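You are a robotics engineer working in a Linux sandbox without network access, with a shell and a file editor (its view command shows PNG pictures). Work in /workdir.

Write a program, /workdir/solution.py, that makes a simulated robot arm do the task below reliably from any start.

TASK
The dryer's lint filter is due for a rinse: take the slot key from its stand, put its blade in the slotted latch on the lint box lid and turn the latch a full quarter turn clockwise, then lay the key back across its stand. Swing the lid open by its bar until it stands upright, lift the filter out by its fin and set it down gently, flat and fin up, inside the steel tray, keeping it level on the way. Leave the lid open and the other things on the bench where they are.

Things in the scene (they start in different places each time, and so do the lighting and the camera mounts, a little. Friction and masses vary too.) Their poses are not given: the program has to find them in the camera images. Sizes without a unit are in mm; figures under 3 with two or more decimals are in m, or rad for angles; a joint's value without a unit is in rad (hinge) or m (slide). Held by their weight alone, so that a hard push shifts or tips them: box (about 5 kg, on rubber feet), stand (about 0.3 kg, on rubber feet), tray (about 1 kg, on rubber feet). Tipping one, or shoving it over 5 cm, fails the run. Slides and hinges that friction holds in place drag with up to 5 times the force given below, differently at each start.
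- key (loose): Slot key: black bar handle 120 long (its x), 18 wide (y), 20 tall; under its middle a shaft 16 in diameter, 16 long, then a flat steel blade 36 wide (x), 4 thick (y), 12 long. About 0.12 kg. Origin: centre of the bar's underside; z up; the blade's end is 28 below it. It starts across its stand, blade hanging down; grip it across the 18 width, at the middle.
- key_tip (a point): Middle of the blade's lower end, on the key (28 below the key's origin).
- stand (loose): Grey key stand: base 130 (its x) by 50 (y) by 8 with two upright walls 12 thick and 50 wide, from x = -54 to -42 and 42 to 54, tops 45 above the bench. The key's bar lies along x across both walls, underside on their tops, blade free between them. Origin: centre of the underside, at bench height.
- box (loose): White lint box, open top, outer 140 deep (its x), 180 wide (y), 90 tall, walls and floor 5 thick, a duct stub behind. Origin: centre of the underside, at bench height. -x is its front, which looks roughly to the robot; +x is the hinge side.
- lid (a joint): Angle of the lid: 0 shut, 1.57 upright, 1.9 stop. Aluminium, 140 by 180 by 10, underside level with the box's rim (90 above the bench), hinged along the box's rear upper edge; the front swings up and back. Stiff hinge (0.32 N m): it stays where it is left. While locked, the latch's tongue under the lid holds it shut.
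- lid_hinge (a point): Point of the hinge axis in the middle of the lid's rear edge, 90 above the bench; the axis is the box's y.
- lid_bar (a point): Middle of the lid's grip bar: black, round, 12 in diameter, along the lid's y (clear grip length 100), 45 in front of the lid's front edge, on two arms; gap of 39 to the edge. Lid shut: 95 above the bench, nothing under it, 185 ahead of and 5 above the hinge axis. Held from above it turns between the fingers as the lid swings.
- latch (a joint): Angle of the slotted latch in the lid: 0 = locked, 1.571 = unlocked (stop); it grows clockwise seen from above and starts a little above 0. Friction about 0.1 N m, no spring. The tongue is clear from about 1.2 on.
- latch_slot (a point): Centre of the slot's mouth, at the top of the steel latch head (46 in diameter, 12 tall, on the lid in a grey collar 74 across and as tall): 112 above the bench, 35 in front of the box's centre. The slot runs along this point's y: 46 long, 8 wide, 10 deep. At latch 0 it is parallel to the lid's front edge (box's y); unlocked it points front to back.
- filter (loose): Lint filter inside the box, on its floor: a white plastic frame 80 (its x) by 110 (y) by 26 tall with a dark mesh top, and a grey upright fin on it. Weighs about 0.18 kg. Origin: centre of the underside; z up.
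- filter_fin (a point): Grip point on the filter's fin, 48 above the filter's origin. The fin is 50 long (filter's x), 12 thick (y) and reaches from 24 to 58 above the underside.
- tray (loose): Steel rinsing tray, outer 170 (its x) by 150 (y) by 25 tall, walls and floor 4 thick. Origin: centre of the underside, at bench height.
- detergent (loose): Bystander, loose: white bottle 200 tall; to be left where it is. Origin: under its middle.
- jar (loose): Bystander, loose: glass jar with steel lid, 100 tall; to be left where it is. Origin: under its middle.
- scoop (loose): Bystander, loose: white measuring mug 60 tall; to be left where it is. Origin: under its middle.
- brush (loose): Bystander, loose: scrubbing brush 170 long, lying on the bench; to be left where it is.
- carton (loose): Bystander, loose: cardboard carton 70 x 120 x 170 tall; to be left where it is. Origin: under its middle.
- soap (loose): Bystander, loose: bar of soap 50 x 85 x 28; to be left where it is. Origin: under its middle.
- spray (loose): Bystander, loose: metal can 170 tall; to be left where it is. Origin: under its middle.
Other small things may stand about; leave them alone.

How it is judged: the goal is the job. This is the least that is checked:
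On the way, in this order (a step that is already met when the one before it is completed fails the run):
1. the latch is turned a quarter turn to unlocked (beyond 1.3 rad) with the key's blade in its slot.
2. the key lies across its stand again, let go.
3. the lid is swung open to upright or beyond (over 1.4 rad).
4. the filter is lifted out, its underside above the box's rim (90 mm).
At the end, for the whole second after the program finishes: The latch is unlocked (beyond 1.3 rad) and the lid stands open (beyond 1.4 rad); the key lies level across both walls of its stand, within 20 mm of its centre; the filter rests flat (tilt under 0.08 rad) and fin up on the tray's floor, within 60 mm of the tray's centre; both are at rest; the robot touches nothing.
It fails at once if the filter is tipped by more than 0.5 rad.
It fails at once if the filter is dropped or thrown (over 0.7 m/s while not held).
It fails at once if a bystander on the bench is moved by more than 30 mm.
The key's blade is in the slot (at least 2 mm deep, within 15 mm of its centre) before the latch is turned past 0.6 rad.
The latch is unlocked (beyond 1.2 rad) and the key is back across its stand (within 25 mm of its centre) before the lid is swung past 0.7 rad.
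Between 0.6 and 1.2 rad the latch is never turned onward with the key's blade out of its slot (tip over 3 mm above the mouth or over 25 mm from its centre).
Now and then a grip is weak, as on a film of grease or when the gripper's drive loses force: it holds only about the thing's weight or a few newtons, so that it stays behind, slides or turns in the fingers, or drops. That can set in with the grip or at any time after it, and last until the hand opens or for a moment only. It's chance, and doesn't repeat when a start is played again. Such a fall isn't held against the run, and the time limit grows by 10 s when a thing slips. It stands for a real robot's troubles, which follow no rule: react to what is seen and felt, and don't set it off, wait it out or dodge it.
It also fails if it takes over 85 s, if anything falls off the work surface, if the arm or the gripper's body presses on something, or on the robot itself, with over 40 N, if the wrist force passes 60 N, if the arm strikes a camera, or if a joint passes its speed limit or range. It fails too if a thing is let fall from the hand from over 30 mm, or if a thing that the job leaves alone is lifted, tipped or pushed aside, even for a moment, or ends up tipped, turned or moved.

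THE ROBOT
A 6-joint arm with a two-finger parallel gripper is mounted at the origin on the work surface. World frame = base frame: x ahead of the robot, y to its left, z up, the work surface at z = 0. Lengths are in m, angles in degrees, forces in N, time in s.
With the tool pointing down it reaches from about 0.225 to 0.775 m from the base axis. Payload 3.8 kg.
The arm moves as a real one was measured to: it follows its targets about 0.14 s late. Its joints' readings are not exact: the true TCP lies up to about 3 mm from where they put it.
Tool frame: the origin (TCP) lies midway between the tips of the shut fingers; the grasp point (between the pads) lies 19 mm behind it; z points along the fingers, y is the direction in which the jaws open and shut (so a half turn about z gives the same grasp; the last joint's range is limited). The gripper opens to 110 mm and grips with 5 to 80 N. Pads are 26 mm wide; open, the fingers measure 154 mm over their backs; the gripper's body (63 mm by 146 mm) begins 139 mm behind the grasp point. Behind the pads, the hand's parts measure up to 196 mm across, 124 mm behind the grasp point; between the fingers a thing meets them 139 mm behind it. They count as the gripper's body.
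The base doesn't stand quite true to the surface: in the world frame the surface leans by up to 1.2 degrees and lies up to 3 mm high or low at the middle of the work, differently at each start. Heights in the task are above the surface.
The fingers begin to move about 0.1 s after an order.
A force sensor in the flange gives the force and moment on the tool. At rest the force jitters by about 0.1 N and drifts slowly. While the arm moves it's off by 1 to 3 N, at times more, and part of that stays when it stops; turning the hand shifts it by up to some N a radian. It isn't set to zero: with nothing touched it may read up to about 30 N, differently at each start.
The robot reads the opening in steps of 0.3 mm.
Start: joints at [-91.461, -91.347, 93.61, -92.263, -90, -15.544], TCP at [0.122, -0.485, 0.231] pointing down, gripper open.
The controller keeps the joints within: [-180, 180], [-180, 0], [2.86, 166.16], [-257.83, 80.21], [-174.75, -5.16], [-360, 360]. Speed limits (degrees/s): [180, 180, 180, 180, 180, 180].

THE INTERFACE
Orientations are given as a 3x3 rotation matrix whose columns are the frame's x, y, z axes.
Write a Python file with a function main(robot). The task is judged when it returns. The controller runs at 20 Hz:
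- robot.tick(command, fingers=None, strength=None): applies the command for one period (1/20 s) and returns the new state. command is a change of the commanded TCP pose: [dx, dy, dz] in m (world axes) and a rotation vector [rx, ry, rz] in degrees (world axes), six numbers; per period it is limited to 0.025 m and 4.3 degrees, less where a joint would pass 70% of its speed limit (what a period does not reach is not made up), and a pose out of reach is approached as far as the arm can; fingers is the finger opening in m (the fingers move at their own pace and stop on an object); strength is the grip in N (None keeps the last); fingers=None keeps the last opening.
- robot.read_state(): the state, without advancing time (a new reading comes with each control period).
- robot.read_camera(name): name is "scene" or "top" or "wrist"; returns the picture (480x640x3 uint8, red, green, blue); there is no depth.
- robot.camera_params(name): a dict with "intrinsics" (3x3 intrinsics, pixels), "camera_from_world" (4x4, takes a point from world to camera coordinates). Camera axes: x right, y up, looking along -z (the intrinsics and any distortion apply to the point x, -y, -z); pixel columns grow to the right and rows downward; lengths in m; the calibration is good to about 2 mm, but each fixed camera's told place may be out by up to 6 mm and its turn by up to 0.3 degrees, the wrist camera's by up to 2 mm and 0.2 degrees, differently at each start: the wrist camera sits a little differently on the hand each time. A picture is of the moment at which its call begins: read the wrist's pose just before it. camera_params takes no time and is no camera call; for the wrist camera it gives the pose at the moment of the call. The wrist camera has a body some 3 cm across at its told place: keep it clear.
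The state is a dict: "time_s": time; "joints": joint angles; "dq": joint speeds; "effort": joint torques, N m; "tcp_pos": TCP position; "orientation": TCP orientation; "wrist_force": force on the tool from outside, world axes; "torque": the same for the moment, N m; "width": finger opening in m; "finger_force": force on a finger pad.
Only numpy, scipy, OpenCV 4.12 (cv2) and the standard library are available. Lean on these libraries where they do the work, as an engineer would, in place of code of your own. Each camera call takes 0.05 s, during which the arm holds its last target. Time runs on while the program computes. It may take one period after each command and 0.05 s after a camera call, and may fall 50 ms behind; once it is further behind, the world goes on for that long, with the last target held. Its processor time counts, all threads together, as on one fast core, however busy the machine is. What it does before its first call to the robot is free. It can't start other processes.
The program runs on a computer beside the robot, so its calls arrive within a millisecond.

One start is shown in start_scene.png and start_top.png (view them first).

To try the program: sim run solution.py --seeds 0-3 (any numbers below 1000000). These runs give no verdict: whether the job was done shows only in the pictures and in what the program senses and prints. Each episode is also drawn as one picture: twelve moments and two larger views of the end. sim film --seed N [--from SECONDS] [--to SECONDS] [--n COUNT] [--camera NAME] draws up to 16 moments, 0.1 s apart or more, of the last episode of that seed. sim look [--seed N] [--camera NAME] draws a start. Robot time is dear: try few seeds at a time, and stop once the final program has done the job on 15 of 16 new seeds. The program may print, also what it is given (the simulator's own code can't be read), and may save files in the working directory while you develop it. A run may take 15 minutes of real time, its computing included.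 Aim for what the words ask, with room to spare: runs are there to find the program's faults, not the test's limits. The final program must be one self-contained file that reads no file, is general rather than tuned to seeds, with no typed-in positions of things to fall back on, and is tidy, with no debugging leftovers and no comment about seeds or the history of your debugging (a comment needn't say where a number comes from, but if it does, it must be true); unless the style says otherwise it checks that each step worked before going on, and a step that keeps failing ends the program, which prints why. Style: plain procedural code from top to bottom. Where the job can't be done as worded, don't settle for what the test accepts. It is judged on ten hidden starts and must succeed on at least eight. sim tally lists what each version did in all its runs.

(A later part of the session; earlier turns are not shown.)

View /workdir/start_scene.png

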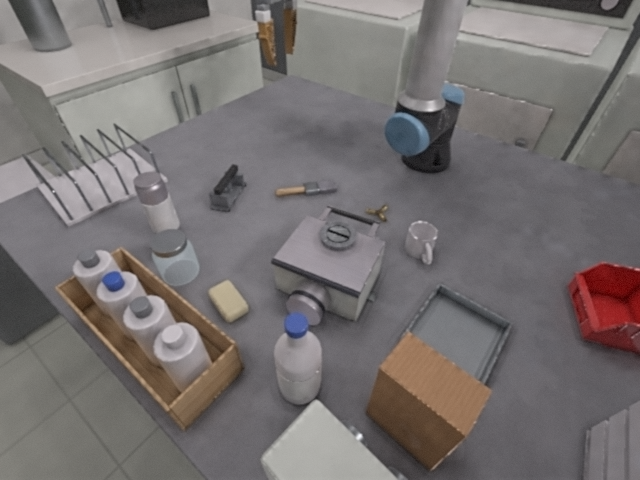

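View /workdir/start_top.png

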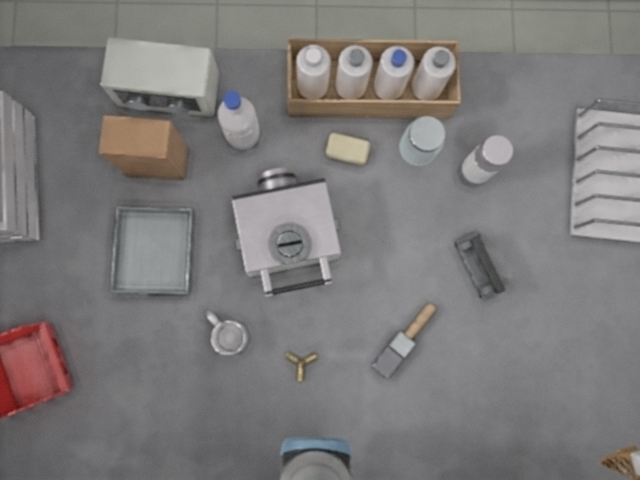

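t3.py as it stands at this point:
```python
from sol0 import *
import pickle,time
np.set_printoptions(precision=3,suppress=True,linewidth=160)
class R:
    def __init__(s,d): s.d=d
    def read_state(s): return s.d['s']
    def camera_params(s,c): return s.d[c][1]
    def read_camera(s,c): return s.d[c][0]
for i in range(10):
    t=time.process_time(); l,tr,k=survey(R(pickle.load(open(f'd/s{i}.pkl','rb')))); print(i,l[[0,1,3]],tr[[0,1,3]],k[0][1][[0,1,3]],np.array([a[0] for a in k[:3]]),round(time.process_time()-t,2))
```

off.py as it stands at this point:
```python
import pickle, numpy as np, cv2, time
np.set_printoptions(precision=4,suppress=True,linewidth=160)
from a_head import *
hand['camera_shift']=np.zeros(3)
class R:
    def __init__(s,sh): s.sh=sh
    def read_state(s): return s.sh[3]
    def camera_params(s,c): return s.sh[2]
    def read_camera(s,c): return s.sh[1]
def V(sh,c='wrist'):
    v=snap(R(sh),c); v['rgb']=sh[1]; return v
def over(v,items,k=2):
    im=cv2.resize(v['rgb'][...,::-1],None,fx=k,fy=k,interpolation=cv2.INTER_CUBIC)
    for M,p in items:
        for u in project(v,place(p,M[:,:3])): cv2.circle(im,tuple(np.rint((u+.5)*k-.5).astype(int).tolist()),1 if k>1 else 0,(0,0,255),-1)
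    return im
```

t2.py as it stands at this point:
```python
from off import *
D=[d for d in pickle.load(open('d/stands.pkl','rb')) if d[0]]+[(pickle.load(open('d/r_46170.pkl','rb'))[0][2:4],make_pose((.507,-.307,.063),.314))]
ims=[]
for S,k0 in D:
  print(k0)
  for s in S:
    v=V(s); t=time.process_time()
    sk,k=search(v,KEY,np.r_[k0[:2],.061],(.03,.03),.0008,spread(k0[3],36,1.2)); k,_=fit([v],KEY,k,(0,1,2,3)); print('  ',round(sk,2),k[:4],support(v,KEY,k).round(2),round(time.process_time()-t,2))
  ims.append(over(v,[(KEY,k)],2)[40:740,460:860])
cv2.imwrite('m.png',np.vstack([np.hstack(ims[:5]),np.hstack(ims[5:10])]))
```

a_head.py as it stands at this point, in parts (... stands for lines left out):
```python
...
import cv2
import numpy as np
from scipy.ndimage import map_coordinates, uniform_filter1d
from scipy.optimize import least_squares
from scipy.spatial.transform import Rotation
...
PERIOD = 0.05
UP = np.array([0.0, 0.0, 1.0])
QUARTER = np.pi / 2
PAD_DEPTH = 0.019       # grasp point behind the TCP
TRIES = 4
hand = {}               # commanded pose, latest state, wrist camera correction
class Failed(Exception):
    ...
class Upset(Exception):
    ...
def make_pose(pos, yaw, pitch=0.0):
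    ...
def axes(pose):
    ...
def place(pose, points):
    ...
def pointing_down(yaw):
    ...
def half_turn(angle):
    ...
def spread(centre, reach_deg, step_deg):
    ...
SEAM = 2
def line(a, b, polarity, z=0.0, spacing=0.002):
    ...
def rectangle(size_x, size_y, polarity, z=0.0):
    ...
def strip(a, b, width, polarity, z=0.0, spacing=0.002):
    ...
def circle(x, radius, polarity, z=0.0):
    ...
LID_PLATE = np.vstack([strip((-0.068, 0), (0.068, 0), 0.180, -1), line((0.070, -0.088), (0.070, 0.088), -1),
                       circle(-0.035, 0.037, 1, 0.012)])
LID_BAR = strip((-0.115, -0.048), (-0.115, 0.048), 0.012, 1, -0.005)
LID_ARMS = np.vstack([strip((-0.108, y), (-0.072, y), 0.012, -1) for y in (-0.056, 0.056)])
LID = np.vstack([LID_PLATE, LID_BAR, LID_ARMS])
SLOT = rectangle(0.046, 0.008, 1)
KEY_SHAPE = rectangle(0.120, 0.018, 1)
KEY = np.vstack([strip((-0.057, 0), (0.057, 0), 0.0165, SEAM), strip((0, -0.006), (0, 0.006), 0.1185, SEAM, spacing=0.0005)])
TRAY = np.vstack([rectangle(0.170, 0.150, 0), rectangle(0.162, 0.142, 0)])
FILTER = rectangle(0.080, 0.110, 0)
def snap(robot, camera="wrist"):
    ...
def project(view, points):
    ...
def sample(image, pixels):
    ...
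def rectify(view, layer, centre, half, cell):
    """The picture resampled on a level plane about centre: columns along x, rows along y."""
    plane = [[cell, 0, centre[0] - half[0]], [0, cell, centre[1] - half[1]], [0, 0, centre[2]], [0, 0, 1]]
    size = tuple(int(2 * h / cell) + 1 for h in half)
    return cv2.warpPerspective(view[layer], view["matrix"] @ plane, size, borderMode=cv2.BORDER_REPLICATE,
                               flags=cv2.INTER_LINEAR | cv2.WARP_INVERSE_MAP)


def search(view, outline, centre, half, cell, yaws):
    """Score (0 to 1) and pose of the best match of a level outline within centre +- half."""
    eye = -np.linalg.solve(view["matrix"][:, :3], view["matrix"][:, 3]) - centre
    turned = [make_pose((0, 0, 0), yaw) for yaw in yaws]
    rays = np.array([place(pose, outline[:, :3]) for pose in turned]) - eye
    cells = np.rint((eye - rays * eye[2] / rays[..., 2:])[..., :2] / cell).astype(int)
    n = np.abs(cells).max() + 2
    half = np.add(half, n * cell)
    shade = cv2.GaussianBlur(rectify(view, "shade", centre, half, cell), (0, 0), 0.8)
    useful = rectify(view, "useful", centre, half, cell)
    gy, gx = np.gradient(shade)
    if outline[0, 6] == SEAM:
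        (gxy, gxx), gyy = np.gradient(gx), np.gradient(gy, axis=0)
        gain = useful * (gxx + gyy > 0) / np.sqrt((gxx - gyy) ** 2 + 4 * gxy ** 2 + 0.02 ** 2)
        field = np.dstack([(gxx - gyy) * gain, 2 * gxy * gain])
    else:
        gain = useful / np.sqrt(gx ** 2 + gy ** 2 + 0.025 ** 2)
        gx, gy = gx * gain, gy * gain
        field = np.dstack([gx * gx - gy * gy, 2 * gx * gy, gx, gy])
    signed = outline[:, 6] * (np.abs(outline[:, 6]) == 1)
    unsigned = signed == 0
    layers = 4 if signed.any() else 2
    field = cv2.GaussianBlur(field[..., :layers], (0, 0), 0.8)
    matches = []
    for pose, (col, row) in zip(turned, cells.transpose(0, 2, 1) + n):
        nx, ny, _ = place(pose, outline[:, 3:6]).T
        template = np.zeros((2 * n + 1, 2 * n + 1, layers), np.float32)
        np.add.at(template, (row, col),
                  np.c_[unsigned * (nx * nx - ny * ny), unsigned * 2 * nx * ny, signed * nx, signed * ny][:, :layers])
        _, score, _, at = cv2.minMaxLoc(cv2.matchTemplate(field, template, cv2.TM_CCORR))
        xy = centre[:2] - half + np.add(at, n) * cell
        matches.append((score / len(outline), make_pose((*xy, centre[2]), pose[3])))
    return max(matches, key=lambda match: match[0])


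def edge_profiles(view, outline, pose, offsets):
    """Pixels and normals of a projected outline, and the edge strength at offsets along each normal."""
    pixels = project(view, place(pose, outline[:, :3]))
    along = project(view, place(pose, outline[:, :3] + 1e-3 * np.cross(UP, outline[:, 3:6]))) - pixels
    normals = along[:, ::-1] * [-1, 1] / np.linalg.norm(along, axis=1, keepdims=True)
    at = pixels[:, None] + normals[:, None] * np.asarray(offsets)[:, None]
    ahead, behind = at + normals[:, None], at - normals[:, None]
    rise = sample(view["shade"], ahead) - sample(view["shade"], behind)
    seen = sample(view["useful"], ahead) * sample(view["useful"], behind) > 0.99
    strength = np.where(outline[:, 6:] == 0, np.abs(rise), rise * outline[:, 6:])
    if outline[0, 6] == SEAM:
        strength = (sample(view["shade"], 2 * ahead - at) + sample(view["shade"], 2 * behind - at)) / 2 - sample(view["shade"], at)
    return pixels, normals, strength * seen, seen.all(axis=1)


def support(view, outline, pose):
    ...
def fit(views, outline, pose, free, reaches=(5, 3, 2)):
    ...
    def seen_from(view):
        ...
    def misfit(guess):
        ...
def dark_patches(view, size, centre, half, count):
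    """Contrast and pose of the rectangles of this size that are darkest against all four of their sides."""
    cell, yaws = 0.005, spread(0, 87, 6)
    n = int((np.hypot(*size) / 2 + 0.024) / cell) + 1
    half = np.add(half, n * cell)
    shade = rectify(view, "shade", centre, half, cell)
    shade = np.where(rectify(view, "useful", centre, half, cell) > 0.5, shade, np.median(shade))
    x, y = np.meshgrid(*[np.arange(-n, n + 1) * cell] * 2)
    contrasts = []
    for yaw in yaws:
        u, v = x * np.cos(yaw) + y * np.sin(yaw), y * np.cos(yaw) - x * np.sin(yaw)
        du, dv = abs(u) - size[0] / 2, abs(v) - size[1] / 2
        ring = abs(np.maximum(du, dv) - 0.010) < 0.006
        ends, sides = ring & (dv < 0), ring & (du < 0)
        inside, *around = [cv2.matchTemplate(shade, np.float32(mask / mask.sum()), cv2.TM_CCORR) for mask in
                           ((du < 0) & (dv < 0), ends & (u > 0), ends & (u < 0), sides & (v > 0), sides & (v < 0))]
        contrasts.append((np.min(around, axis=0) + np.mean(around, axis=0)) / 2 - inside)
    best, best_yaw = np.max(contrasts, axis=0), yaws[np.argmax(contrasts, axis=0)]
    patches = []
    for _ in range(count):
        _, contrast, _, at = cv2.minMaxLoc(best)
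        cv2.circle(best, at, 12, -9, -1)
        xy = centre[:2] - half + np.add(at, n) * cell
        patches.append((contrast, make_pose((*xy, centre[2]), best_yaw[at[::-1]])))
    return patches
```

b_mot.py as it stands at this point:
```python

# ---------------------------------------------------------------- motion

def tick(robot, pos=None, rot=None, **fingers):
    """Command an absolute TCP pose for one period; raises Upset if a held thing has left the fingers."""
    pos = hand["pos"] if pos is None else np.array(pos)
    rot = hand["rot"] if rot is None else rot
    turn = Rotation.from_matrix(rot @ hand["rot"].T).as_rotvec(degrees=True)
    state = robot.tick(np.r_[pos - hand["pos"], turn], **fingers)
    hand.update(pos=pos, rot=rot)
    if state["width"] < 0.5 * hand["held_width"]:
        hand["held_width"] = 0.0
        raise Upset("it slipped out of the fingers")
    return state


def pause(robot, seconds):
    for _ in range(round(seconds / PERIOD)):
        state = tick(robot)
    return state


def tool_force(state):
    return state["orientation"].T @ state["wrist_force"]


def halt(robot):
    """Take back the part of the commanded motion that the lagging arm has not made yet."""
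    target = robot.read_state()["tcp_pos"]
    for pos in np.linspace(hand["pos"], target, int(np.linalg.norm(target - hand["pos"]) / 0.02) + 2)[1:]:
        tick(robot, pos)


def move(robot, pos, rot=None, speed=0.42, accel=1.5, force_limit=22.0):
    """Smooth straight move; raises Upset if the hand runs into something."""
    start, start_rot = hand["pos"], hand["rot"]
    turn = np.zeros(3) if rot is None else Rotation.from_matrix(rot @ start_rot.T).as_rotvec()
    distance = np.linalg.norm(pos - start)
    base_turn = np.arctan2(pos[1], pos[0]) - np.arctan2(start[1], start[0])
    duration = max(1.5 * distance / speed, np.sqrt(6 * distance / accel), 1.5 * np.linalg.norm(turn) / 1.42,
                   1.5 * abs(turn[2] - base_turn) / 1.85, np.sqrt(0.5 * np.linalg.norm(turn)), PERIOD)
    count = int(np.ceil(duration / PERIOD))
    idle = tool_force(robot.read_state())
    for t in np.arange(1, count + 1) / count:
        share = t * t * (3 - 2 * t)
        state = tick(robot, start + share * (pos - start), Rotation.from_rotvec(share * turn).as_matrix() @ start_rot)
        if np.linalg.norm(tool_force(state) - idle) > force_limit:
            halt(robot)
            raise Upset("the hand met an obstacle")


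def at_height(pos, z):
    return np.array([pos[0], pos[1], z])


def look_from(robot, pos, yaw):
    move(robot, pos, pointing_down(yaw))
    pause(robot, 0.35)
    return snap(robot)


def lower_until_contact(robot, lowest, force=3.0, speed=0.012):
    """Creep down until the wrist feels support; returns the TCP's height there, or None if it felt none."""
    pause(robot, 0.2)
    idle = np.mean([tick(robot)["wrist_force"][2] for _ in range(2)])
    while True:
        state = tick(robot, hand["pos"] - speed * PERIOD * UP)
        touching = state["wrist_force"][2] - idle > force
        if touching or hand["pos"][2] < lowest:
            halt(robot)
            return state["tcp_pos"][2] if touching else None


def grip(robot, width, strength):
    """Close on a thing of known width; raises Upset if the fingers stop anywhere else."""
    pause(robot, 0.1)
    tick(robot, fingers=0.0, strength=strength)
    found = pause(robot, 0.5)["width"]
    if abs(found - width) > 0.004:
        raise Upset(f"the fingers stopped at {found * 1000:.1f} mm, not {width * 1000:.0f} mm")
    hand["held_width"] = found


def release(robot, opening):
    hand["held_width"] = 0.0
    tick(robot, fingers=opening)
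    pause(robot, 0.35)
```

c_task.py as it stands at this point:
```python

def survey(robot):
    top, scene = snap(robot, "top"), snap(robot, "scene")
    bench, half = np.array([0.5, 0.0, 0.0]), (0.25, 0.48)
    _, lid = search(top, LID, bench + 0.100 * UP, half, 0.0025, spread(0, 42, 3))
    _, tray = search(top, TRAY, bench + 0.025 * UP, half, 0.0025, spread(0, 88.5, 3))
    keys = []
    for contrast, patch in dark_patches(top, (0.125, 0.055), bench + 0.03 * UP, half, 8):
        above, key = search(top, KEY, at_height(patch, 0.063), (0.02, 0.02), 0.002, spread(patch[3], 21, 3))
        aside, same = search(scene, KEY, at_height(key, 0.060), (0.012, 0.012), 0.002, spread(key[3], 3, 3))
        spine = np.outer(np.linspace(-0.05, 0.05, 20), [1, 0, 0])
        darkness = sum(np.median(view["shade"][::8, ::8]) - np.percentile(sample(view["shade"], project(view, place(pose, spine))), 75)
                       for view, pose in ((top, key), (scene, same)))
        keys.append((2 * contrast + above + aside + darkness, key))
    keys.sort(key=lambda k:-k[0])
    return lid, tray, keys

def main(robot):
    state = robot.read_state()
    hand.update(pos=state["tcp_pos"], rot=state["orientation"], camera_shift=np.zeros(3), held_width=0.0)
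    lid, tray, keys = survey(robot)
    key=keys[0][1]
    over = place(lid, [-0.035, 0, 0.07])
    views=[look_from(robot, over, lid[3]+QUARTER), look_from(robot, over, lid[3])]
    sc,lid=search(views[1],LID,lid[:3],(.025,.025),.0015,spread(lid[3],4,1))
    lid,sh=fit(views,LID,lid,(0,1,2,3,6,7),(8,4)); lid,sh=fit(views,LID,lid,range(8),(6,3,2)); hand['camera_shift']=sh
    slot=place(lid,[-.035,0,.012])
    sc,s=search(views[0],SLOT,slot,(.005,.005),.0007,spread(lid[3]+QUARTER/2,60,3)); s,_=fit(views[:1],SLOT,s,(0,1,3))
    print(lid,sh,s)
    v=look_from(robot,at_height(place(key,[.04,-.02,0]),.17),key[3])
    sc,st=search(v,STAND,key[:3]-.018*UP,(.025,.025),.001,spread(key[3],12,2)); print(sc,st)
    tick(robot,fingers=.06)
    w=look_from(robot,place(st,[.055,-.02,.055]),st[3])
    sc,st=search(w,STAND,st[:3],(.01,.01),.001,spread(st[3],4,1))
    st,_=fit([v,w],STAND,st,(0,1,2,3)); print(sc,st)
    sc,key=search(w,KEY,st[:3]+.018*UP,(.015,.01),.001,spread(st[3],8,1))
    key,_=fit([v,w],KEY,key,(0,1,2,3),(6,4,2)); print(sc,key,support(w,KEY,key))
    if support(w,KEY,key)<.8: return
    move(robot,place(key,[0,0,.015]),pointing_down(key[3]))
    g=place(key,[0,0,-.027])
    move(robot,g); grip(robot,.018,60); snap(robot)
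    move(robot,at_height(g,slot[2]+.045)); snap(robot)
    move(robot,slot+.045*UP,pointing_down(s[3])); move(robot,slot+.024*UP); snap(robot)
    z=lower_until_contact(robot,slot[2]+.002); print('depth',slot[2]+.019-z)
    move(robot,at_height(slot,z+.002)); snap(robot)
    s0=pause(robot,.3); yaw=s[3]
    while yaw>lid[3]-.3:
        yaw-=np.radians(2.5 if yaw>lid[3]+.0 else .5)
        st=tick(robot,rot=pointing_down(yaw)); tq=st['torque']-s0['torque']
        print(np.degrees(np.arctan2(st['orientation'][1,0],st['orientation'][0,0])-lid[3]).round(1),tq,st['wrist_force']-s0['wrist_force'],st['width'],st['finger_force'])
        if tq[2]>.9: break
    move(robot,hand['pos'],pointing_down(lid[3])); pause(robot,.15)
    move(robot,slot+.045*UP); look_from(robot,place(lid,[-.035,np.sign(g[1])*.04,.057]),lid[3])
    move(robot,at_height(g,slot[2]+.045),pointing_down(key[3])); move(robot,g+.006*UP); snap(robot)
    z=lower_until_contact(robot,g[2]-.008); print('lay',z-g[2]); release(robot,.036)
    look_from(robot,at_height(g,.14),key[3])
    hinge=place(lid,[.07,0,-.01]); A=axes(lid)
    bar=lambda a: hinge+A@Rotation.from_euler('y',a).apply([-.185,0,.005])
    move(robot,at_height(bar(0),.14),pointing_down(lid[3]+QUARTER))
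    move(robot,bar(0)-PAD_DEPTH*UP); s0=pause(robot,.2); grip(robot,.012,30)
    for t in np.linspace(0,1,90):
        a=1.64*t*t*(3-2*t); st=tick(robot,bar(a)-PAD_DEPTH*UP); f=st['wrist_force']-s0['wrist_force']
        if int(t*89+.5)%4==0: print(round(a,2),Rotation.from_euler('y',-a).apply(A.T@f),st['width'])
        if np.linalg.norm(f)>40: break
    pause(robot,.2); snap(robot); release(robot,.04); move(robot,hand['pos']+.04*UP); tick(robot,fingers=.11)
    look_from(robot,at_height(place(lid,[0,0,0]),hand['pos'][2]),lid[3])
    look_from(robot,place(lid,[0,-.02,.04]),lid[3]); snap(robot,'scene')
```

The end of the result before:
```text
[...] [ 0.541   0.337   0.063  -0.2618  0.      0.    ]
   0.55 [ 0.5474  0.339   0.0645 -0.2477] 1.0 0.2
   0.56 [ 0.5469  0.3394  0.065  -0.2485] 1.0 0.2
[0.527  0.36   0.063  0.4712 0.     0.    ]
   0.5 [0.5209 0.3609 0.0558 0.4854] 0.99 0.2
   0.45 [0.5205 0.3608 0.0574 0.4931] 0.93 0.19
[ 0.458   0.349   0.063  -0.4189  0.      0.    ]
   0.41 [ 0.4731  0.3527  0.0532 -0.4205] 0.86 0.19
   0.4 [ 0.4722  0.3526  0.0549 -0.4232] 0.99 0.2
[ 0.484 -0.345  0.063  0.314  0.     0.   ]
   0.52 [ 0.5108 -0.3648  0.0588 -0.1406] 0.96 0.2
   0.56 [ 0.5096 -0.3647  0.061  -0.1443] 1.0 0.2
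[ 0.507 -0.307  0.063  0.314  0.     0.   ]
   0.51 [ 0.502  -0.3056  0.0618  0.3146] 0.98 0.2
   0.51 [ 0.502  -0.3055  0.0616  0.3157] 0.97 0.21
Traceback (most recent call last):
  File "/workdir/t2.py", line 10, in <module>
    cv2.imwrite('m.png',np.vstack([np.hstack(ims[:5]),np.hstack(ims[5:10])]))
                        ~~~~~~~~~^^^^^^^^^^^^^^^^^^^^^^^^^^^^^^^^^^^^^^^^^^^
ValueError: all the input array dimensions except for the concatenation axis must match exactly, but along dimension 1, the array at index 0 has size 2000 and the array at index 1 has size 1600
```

```bash
cd /workdir; python3 - <<'E'
s=open('a_head.py').read()
s=s.replace('''def search(view, outline, centre, half, cell, yaws):
    """Score (0 to 1) and pose of the best match of a level outline within centre +- half."""
''','''def peaks(scores, yaws, corner, cell, count, apart):
    """Score and pose of the highest peaks, `apart` cells from each other, in one score map per yaw."""
    best, best_yaw = np.max(scores, axis=0), yaws[np.argmax(scores, axis=0)]
    found = []
    for _ in range(count):
        _, score, _, at = cv2.minMaxLoc(best)
        found.append((score, make_pose(corner + cell * np.array([*at, 0]), best_yaw[at[::-1]])))
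        cv2.circle(best, at, apart, -9, -1)
    return found


def search(view, outline, centre, half, cell, yaws, count=1):
    """Score (0 to 1) and pose of the best matches of a level outline within centre +- half."""
    corner = centre - [*half, 0]
''')
s=s.replace("    matches = []\n","    scores = []\n")
a=s.index("        _, score, _, at = cv2.minMaxLoc(cv2.matchTemplate(field"); b=s.index("def edge_profiles")
s=s[:a]+'''        scores.append(cv2.matchTemplate(field, template, cv2.TM_CCORR) / len(outline))
    return peaks(scores, yaws, corner, cell, count, 4)


'''+s[b:]
s=s.replace("    cell, yaws = 0.005, spread(0, 87, 6)\n","    cell, yaws, corner = 0.005, spread(0, 87, 6), centre - [*half, 0]\n")
a=s.index("    best, best_yaw = np.max(contrasts")
s=s[:a]+'''    return peaks(contrasts, yaws, corner, cell, count, 12)


def measure(view, outline, rough, reach, reach_deg, cell=0.0008, count=4):
    """Edge support and pose of a level outline within `reach` and `reach_deg` of a rough pose."""
    matches = search(view, outline, rough[:3], (reach, reach), cell, spread(rough[3], reach_deg, 1.5), count)
    poses = [fit([view], outline, pose, range(4))[0] for _, pose in matches]
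    shares = [support(view, outline, pose) for pose in poses]
    best = np.argmax([share + 0.3 * score for share, (score, _) in zip(shares, matches)])
    return shares[best], poses[best]

'''
open('a_head.py','w').write(s)
s=open('b_mot.py').read()
a=s.index("def tool_force"); b=s.index("def halt"); s=s[:a]+s[b:]
s=s.replace("tool_force(robot.read_state())",'robot.read_state()["wrist_force"]')
s=s.replace("np.linalg.norm(tool_force(state) - idle) > force_limit:",'np.linalg.norm(state["wrist_force"] - idle) > force_limit + 10 * share * np.linalg.norm(turn):').replace("force_limit=22.0","force_limit=15.0")
open('b_mot.py','w').write(s)
s=open('c_task.py').read()
import re
s=s.replace("spread(0, 42, 3))","spread(0, 42, 3))[0]").replace("spread(0, 88.5, 3))","spread(0, 88.5, 3))[0]").replace("spread(patch[3], 21, 3))","spread(patch[3], 21, 3))[0]").replace("spread(key[3], 3, 3))","spread(key[3], 3, 3))[0]").replace("search(top, KEY,","search(top, KEY_SHAPE,").replace("search(scene, KEY,","search(scene, KEY_SHAPE,")
s=s.replace("spread(lid[3],4,1))","spread(lid[3],4,1))[0]").replace("QUARTER/2,60,3))","QUARTER/2,60,3))[0]")
a=s.index("    sc,st=search(v,STAND"); b=s.index("    move(robot,place(key,[0,0,.015])")
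s=s[:a]+'''    sc,key=measure(v,KEY,key,.03,36); print(sc,key)
    tick(robot,fingers=.06)
    w=look_from(robot,place(key,[.055,-.02,.035]),key[3])
    sc,key=measure(w,KEY,key,.01,3); print(sc,key)
    key,_=fit([v,w],KEY,key,range(4)); print(key)
    if sc<.8: return
'''+s[b:]
open('c_task.py','w').write(s)
E
cat a_head.py b_mot.py c_task.py > sol0.py; cat sol0.py wrap.py > dev.py; python3 t3.py && sim run dev.py --seeds 1
```

```text
0 [ 0.593 -0.022 -0.209] [ 0.52  0.35 -0.34] [ 0.505 -0.309  0.367] [2.895 1.608 1.149] 1.18
1 [0.573 0.052 0.209] [0.478 0.33  0.026] [ 0.496 -0.359  0.   ] [3.002 1.725 1.612] 1.17
2 [ 0.573 -0.022 -0.209] [ 0.518  0.333 -0.236] [ 0.487 -0.321 -0.524] [2.534 1.877 1.789] 1.12
3 [ 0.557 -0.027  0.052] [ 0.46   0.315 -0.026] [ 0.52  -0.354 -0.419] [3.071 1.837 1.7  ] 1.14
4 [ 0.6    0.005 -0.209] [0.51  0.32  0.026] [ 0.531 -0.32  -0.314] [3.311 1.842 1.237] 1.14
5 [ 0.6   -0.012  0.   ] [ 0.478  0.343 -0.288] [ 0.488 -0.332  0.262] [2.941 2.376 2.268] 1.11
6 [ 0.583 -0.017 -0.052] [ 0.52  -0.352  0.236] [ 0.541  0.337 -0.262] [2.583 2.244 1.941] 1.12
7 [ 0.585  0.037 -0.105] [ 0.49   0.34  -0.183] [ 0.528 -0.337  0.471] [3.011 1.751 1.695] 1.12
8 [0.57  0.045 0.105] [ 0.463 -0.333 -0.183] [ 0.526  0.32  -0.157] [2.64  1.856 1.232] 1.15
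9 [ 0.605 -0.017  0.105] [ 0.463 -0.333 -0.288] [0.527 0.36  0.471] [3.012 2.016 1.766] 1.12
seed 1: ran (39.33 s, 1.43 s of it while the program computed)
  peaks (forces smoothed over 0.04 s; joint_speed as a share of its limit): {'wrist_N': 15.99, 'joint_speed': 0.43}
  printed:
    [ 0.5835  0.0438  0.0975  0.2002  0.0018 -0.0145] [-0.0021 -0.0028  0.    ] [0.5531 0.0375 0.1096 1.6982 0.     0.    ]
    0.9444444444444444 [ 0.5078 -0.3625  0.059  -0.1413  0.      0.    ]
    1.0 [ 0.5072 -0.3618  0.0614 -0.1457  0.      0.    ]
    [ 0.5074 -0.3621  0.0611 -0.1442  0.      0.    ]
    depth 0.010802310999406872
    85.8 [-0.0263 -0.0099  0.0066] [-0.16   -0.3745 -0.0857] 0.015729 59.98711066182295
    85.2 [-0.0058 -0.0236  0.0097] [-0.122   0.6821 -0.2973] 0.015729 59.98712566040922
    83.8 [-0.01   -0.0051  0.0047] [ 0.1307 -0.0421 -0.3313] 0.015729 59.98689412190288
    81.9 [-0.0153 -0.0863  0.0049] [ 0.1639  0.4146 -0.6111] 0.015729 59.986842885118676
    79.7 [ 0.0634 -1.2562  0.0358] [ 3.5232 -0.3275 -0.1603] 0.015729 60.00400127703642
    77.4 [ 0.0824 -1.3293  0.2729] [ 3.6583  0.3862 -1.1848] 0.015729 60.05454099482449
    74.9 [ 0.0651 -1.296   0.2769] [ 3.0136 -0.5512 -1.3715] 0.015729 60.05508173911949
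    72.5 [ 0.0682 -1.2671  0.2743] [ 2.8618  0.4545 -1.6701] 0.015729 60.05558008582739
    70.0 [ 0.0669 -1.2306  0.2731] [ 2.6951 -0.666  -0.9401] 0.015729 60.055852423465694
    67.5 [ 0.0935 -1.2154  0.2885] [ 2.3651 -0.0059 -0.2901] 0.015729 60.05599994168733
    65.0 [ 0.0853 -1.1545  0.2671] [ 1.095  -0.8793  0.2803] 0.015729 60.055830674173194
    62.5 [ 0.0867 -1.1266  0.2643] [ 2.2786 -0.3741 -0.2301] 0.015729 60.0556521811086
    60.0 [ 0.0878 -1.0999  0.2503] [ 1.0753 -0.7402 -1.0475] 0.015729 60.05499920793227
    57.5 [ 0.1265 -1.0687  0.2527] [ 0.2496  0.5021 -0.0555] 0.015729 60.0543752352678
    55.0 [ 0.0965 -1.028   0.2819] [ 0.3406  0.5383 -0.7344] 0.015729 60.05355012923246
    52.5 [ 0.1372 -1.0132  0.2615] [ 0.368  -0.3926 -0.4957] 0.015729 60.05266091146041
    50.0 [ 0.1648 -0.9666  0.2536] [ 0.4648 -0.6611 -0.1751] 0.015729 60.051793183884
    47.5 [ 0.1412 -0.9138  0.248 ] [-0.8239 -0.5291 -1.3953] 0.015729 60.05077437424916
    45.0 [ 0.1694 -0.899   0.2425] [-0.9638 -0.1071 -1.2242] 0.015729 60.04992781643523
    42.5 [ 0.1811 -0.8846  0.2531] [-1.3663 -0.0704 -0.0893] 0.015729 60.049029656875064
    40.0 [ 0.2056 -0.8613  0.2547] [-0.849   0.3292 -0.4108] 0.015729 60.04813870837097
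    37.5 [ 0.178  -0.8077  0.2388] [-1.3052  0.6829 -0.1718] 0.015729 60.04744627454784
    35.0 [ 0.2367 -0.805   0.242 ] [-1.5026  0.6427 -0.0002] 0.015729 60.04656734774471
    32.5 [ 0.2474 -0.7948  0.261 ] [-2.658   0.5029 -0.1578] 0.015729 60.04579551023198
    30.0 [ 0.2689 -0.7351  0.2257] [-3.1494  0.6683 -0.2185] 0.015729 60.04504778313276
    27.5 [ 0.2642 -0.7389  0.2267] [-2.4448  1.3737  0.2772] 0.015729 60.04449147512787
    25.0 [ 0.3359 -0.7356  0.2367] [-2.7004  1.7826  0.4144] 0.015729 60.04375705451821
    22.5 [ 0.3438 -0.7319  0.2336] [-3.2364  1.9138  0.5524] 0.015729 60.04312334334827
    20.0 [ 0.369  -0.6942  0.215 ] [-2.903   1.5486  0.6758] 0.015729 60.0425692598219
    17.5 [ 0.37   -0.6537  0.2465] [-4.3251  2.5686  0.4805] 0.015729 60.042097423720406
    15.0 [ 0.3805 -0.6403  0.2431] [-4.9966  1.7343 -0.0563] 0.015729 60.041610119951656
    12.5 [ 0.4141 -0.6132  0.2124] [-4.3673  2.6278  0.2816] 0.015729 60.04116478005017
    10.0 [ 0.4298 -0.6147  0.2194] [-4.2976  2.218   0.1782] 0.015729 60.04078017969732
    7.5 [ 0.4873 -0.6045  0.1877] [-4.6715  2.7265  0.451 ] 0.015729 60.040448828658555
    5.0 [ 0.4894 -0.6139  0.2144] [-4.8166  2.7333  0.7981] 0.015729 60.04006491850305
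    2.6 [ 0.5239 -0.5976  0.2137] [-5.4274  2.8286  0.8841] 0.015729 60.039769457398506
    0.6 [ 0.5447 -0.6015  0.1931] [-5.0281  3.6131  1.0454] 0.015729 60.04001598805189
    -0.8 [ 0.5619 -0.6094  0.185 ] [-5.2933  3.1279  0.453 ] 0.015729 60.03927757272322
    -1.8 [ 0.5725 -0.6127  0.2011] [-5.799   3.7915  0.9767] 0.015729 60.038974365452304
    -2.5 [ 0.5706 -0.6062  0.1873] [-6.0746  3.4088  0.2837] 0.015729 60.03871518707456
    -3.2 [ 0.5985 -0.6037  0.178 ] [-6.072   3.5147  0.6041] 0.015729 60.03823692888545
    -3.7 [ 0.5933 -0.6061  0.1895] [-5.9444  3.7031  1.0546] 0.015729 60.03818998417046
    -4.3 [ 0.5944 -0.5981  0.1807] [-5.6266  3.6829  0.1466] 0.015729 60.03795104268647
    -4.8 [ 0.5888 -0.5949  0.1923] [-5.3553  3.9774  0.4369] 0.015729 60.03786442990531
    -5.3 [ 0.6222 -0.5842  0.2005] [-5.253   3.6183  0.6452] 0.015729 60.03766991714656
    -5.8 [ 0.6204 -0.5882  0.1804] [-5.5144  2.9587  0.2267] 0.015729 60.03761733003557
    -6.3 [ 0.6256 -0.5765  0.191 ] [-6.2445  4.051   0.216 ] 0.015729 60.03711156261488
    -6.8 [ 0.619  -0.5991  0.1862] [-6.0886  3.9996  0.5666] 0.015729 60.03702475769387
    -7.3 [ 0.6278 -0.5975  0.1856] [-5.6396  3.4836  0.6755] 0.015729 60.03715647040735
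    -7.8 [ 0.6169 -0.5918  0.1834] [-5.8259  3.3315  1.068 ] 0.015729 60.03691739473652
    -8.3 [ 0.6455 -0.6056  0.1854] [-5.7706  3.7313  0.5961] 0.015729 60.03702381369294
    -8.8 [ 0.6427 -0.6033  0.3012] [-6.2137  3.3759  0.5913] 0.015729 60.07377802254268
    -9.3 [ 0.626  -0.5995  0.4085] [-5.7756  3.5059  0.4181] 0.015729 60.12905661671539
    -9.8 [ 0.6257 -0.629   0.5188] [-5.8485  3.6347  0.4348] 0.015729 60.20047008074471
    -10.3 [ 0.5681 -0.533   0.6281] [-6.7672  3.663   0.9779] 0.015729 60.273586321854964
    -10.8 [ 0.5706 -0.5702  0.7362] [-5.588   3.5605  0.5273] 0.015729 60.38345419350662
    -11.3 [ 0.5584 -0.4997  0.8019] [-5.6948  4.0387  0.3745] 0.015729 60.496397871756926
    -11.8 [ 0.5114 -0.3878  0.8737] [-6.366   3.8156  1.0249] 0.015729 60.61947043737746
    -12.3 [ 0.5147 -0.4136  0.9438] [-5.7968  4.0164  0.7347] 0.015729 60.773023627116345
    lay -7.951641112291519e-05
    0.0 [ 3.6493 -0.0363 -1.247 ] 0.008988
    0.01 [ 5.2432 -0.8431 -5.4981] 0.008988
    0.04 [ 7.0802 -0.4576 -5.5936] 0.008988
    0.08 [ 7.328  -0.815  -6.5102] 0.008988
    0.14 [ 8.8796 -1.7841 -6.3226] 0.008988
    0.21 [11.3473 -2.2179 -6.8479] 0.008988
    0.29 [12.6088 -3.8445 -5.863 ] 0.008988
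    0.38 [13.5992 -5.2964 -6.2609] 0.008988
    0.48 [12.4554 -4.775  -6.022 ] 0.008988
    0.59 [11.6991 -7.2684 -5.3393] 0.008667
    0.7 [ 8.7966 -7.5769 -5.7501] 0.008667
    0.81 [ 4.2074 -7.9215 -5.8519] 0.008667
    0.92 [ 0.0353 -7.7734 -5.6766] 0.008667
    1.03 [-7.2011 -8.1906 -6.165 ] 0.008667
    1.13 [-8.0981 -7.2256 -5.5977] 0.008667
    1.23 [-7.5132 -8.0877 -6.2572] 0.008667
    1.32 [-4.0576 -7.2005 -4.767 ] 0.008667
    1.41 [-4.2064 -7.3416 -5.5242] 0.008667
    1.48 [-3.6316 -7.5417 -5.1665] 0.008667
    1.55 [-4.9202 -6.3535 -4.7501] 0.008667
    1.59 [-3.3147 -7.044  -4.3865] 0.008667
    1.63 [-3.9236 -6.7436 -4.175 ] 0.008667
    1.64 [-2.9865 -5.5399 -5.1261] 0.008667
    d/r_11087.pkl
seed 1 drawn, picture: /workdir/pics/film_23_1.png
1 run
```

```bash
cd /workdir; python3 -c "
import cv2,numpy as np,pickle
np.set_printoptions(precision=4,suppress=True)
SH,LOG=pickle.load(open('d/r_11087.pkl','rb'))
im=[s[1][...,::-1] for s in SH[6:]]; print([round(s[3]['time_s'],1) for s in SH]); im+= [im[0]*0]*3
cv2.imwrite('m.png',np.vstack([np.hstack(im[i:i+3]) for i in (0,3,6,9)]))
t=SH[9][3]['time_s']
for l in LOG:
  if t-.9<l['time_s']<t+.3: print(round(l['time_s'],2),l['cp'][2].round(4),l['tcp_pos'][2].round(4),l['wrist_force'])
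print([(round(l['width'],4),round(l['finger_force'])) for l in LOG if 0<SH[6][3]['time_s']-l['time_s']<.6])
"
```

View /workdir/m.png

```text
[0.0, 0.1, 4.0, 6.1, 8.2, 9.4, 11.1, 11.8, 14.1, 16.1, 21.0, 23.1, 25.6, 33.8, 36.7, 37.9, 38.0]
15.23 0.1246 0.1261 [ 0.3899 -8.4078 -5.0207]
15.28 0.124 0.1255 [ 0.463  -8.3919 -5.5676]
15.33 0.1234 0.1249 [ 0.6456 -8.677  -5.5086]
15.38 0.1228 0.1243 [ 1.2301 -8.9118 -4.8206]
15.43 0.1222 0.1237 [ 0.9472 -8.6663 -4.3315]
15.48 0.1216 0.1231 [ 0.8749 -8.8884 -4.7247]
15.53 0.121 0.1225 [ 0.7483 -8.4254 -5.2146]
15.58 0.1204 0.1219 [ 0.3004 -9.1913 -5.3467]
15.63 0.1198 0.1213 [ 0.3918 -8.9341 -5.5241]
15.68 0.1192 0.1207 [ 0.3935 -8.1791 -5.3415]
15.73 0.1186 0.1201 [ 0.504  -8.0072 -5.3183]
15.78 0.118 0.1195 [ 0.1076 -8.2593 -5.6556]
15.83 0.1174 0.1189 [ 0.3085 -8.3099 -5.1683]
15.88 0.1168 0.1183 [-0.0039 -8.3525 -4.9785]
15.93 0.1162 0.1178 [-1.1353 -8.3643  2.1642]
15.98 0.1178 0.1176 [-1.5305 -8.3604  6.4857]
16.03 0.1188 0.1177 [-1.4079 -8.4492  2.9614]
16.08 0.1198 0.118 [ 0.5535 -8.7216 -3.3983]
16.18 0.1198 0.1189 [ 0.1106 -8.2771 -4.8049]
16.23 0.1198 0.1193 [ 0.2067 -8.5162 -4.725 ]
16.28 0.1198 0.1195 [ 0.323  -8.4879 -5.1547]
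16.33 0.1198 0.1196 [ 0.4588 -8.3436 -4.8541]
16.38 0.1198 0.1196 [ 0.4441 -8.5709 -4.9767]
[(0.06, 0), (0.06, 0), (0.06, 0), (0.06, 0), (0.051, 0), (0.034, 0), (0.0157, 57), (0.0157, 60), (0.0157, 60), (0.0157, 60), (0.0157, 60), (0.0157, 60)]
```

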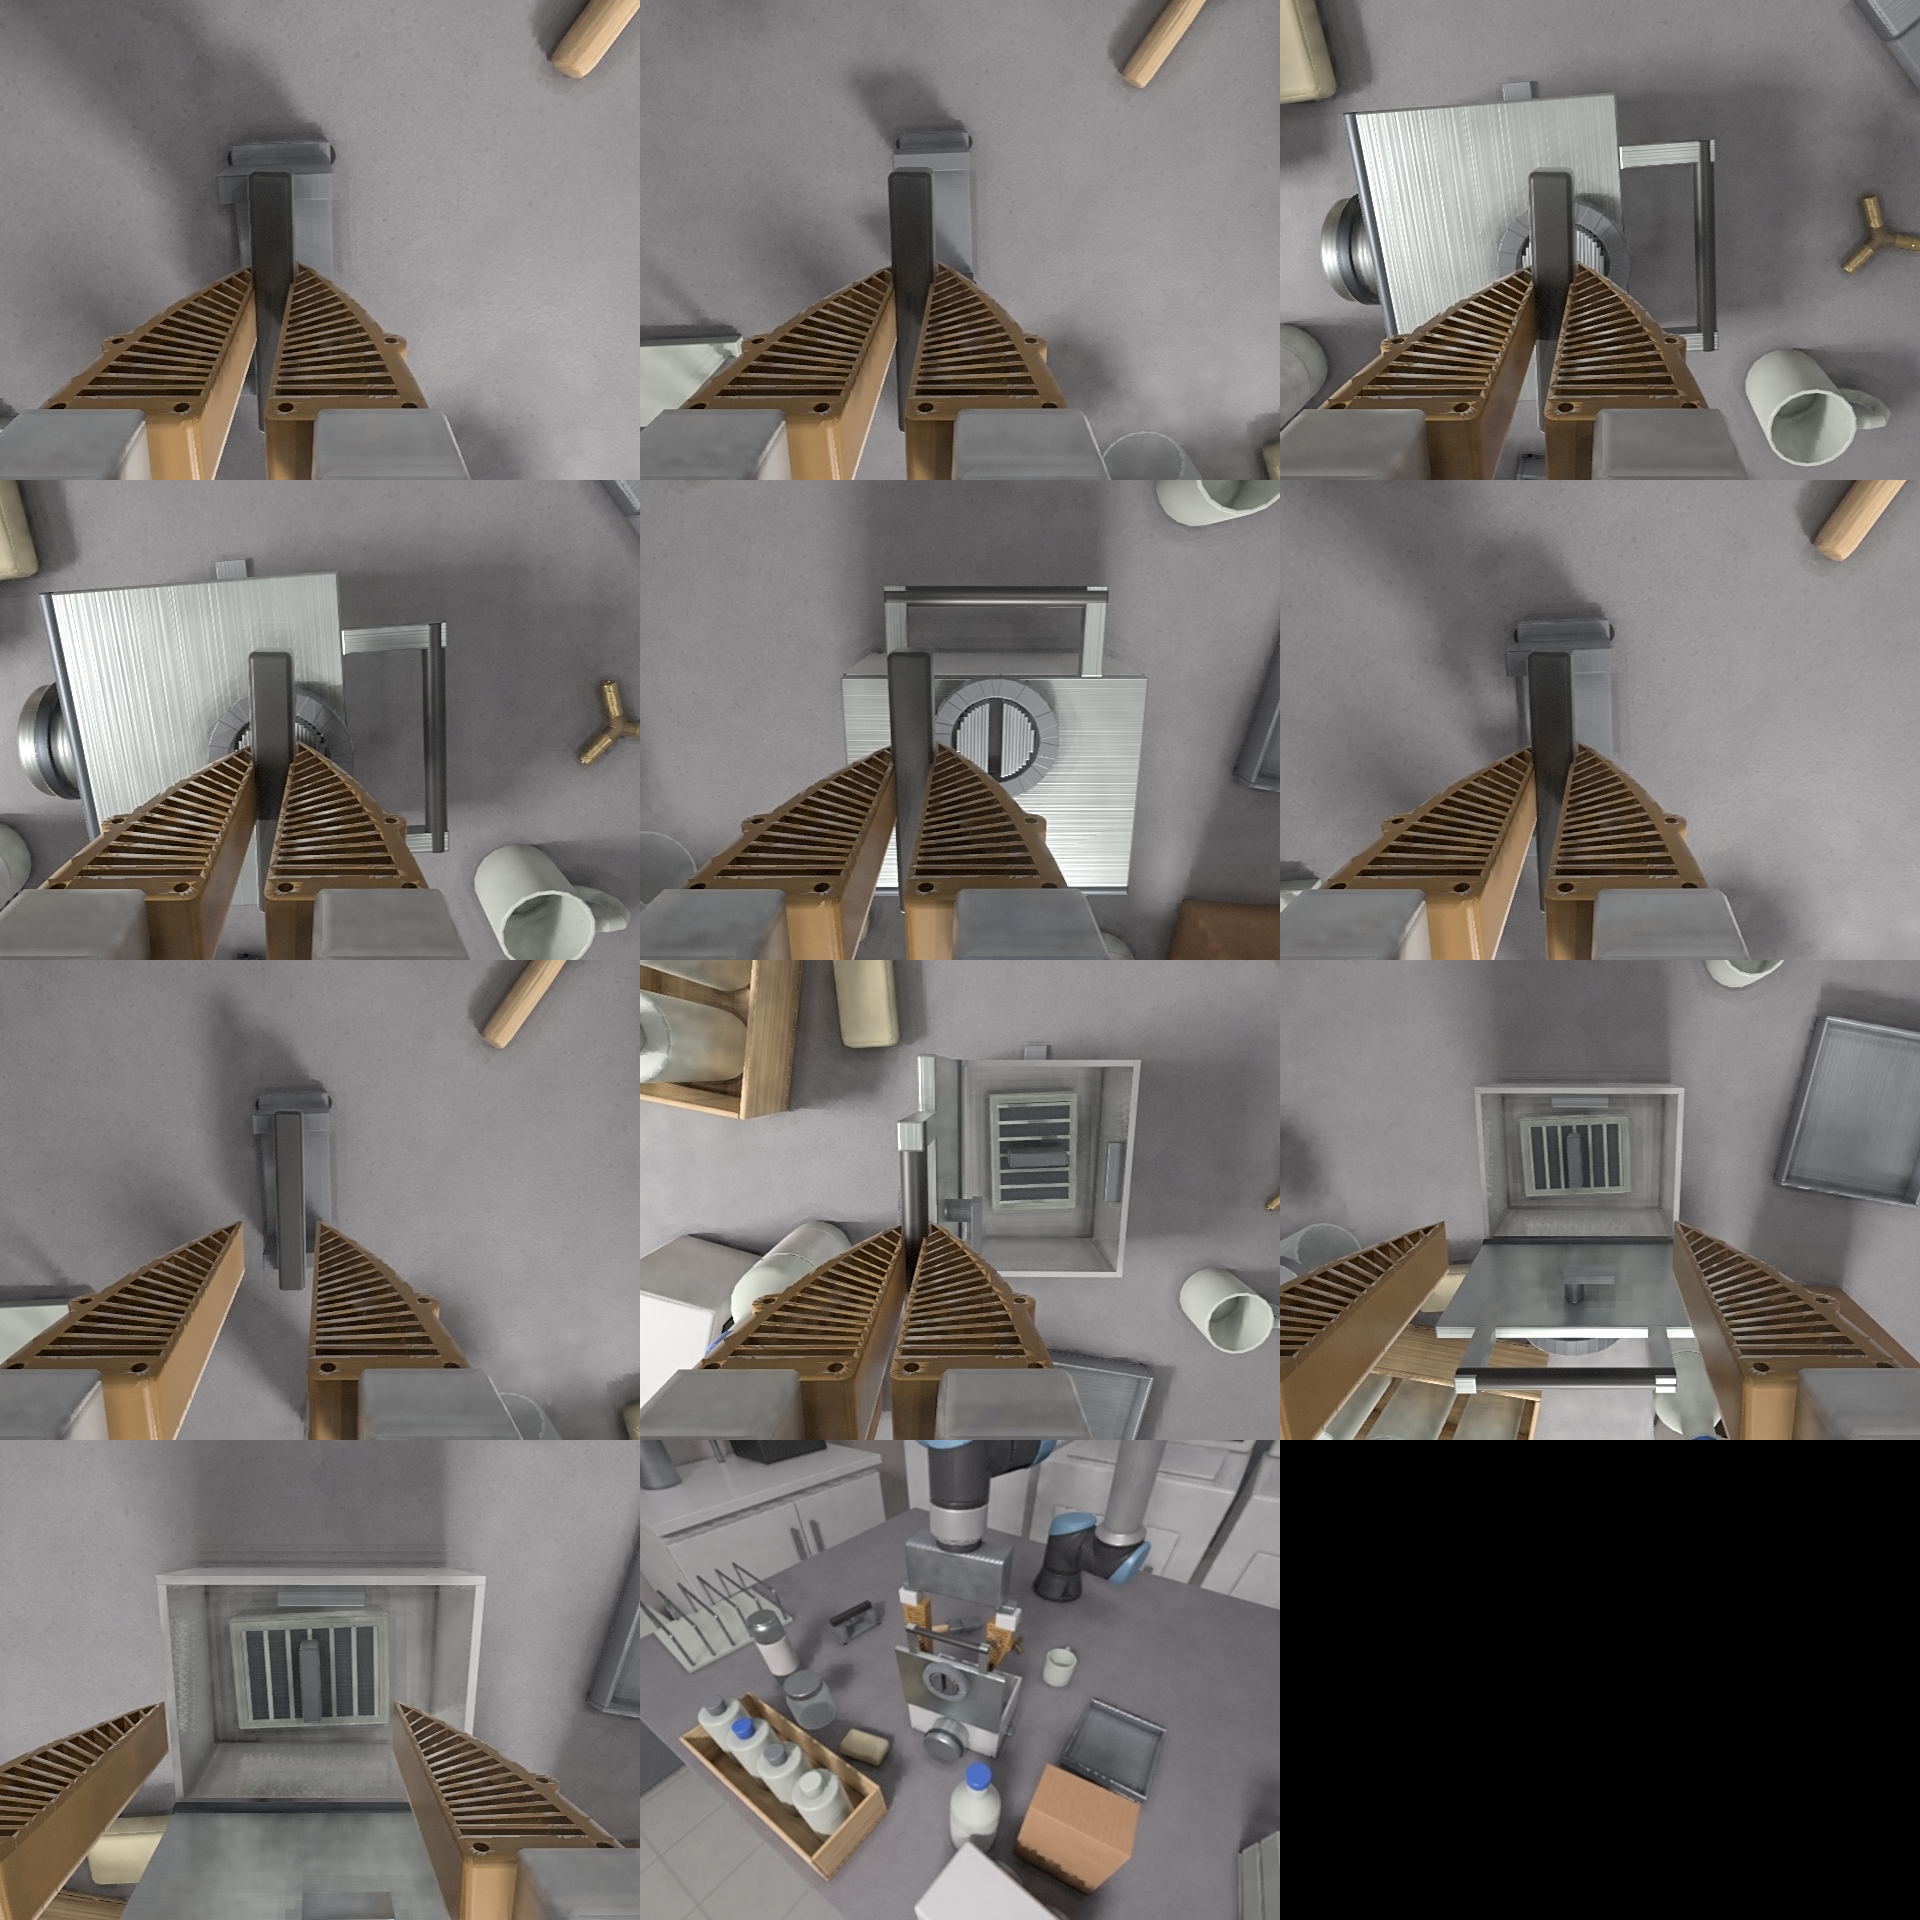

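```bash
cd /workdir; cat > t2.py <<'E'
from off import *
SH,LOG=pickle.load(open('d/r_11087.pkl','rb'))
hand['camera_shift']=np.array([-.0021,-.0028,0])
lid=np.array([0.5835,0.0438,0.0975,0.2002,0.0018,-0.0145])
vs=[V(s) for s in SH[13:16]]
def tri(obs):
    r=least_squares(lambda p:np.concatenate([project(vs[i],place(lid,p))-u for i,u in obs]),[0,0,0]); return r.x+[0,0,.1],r.fun
print('strike',tri([(0,(468,181)),(2,(278,165))]),tri([(0,(464,241)),(2,(364,165))]))
print('tongue',tri([(0,(341,237)),(1,(284,316))]))
ims=[]
for v in (vs[0],vs[2]):
    g=np.arange(-400,400)*.0002; X,Y=np.meshgrid(g,g,indexing='ij')
    u=project(v,place(lid,np.dstack([X,Y,X*0-.069]))).astype(np.float32)
    im=cv2.remap(v['rgb'][...,::-1].copy(),u[...,0],u[...,1],cv2.INTER_CUBIC); ims.append(cv2.convertScaleAbs(im,alpha=1.6))
cv2.imwrite('m.png',np.hstack(ims))
M=rectangle(.066,.096,1)
sc,f=measure(vs[2],M,make_pose(place(lid,[0,0,-.069]),lid[3]),.03,15); print(sc,f); f,_=fit(vs,M,f,range(4)); print(f,(f[:3]-lid[:3])@axes(lid))
from scipy.signal import find_peaks
g=np.arange(-.062,.062,.0002)
for ax,o in ((1,np.linspace(-.028,.028,30)),(0,np.r_[np.linspace(.036,.044,9),-np.linspace(.036,.044,9)])):
    P=np.zeros((len(g),len(o),3)); P[...,ax]=g[:,None]; P[...,1-ax]=o
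    d=np.gradient(uniform_filter1d(sample(vs[2]['shade'],project(vs[2],place(f,P))).mean(1),5)); k=find_peaks(abs(d),height=.012)[0]; print([(round(g[i]*1e3,1).item(),round(d[i].item(),2)) for i in k])
E
python3 t2.py
```

View /workdir/m.png

```text
strike (array([-0.0526, -0.0247,  0.0775]), array([-0.4782,  0.7641, -0.5604, -0.3227])) (array([-0.0526,  0.0258,  0.08  ]), array([-0.0397,  0.084 , -0.0573, -0.0282]))
tongue (array([ 0.0564, -0.0098,  0.1991]), array([-1.2234,  1.6372, -1.893 , -1.527 ]))
0.845679012345679 [0.5879 0.0394 0.0183 0.2383 0.     0.    ]
[0.5857 0.0403 0.0258 0.2375 0.     0.    ] [ 0.0016 -0.0029 -0.0717]
[(-58.8, 0.05), (-51.8, -0.02), (-50.4, 0.03), (-47.8, -0.1), (-37.6, -0.01), (-36.0, 0.12), (-32.2, -0.12), (-20.6, 0.1), (-16.8, -0.13), (-11.6, 0.07), (2.8, -0.06), (10.2, 0.1), (13.8, -0.09), (15.2, 0.01), (25.4, 0.1), (29.2, -0.11), (40.8, 0.1), (43.8, -0.03), (45.2, 0.02), (51.6, -0.02)]
[(-60.8, -0.05), (-47.6, -0.01), (-43.2, 0.02), (-40.8, 0.01), (-38.8, 0.02), (-32.4, -0.06), (31.2, -0.02), (32.6, 0.09), (38.0, 0.01), (39.6, -0.09), (43.4, 0.02)]
```

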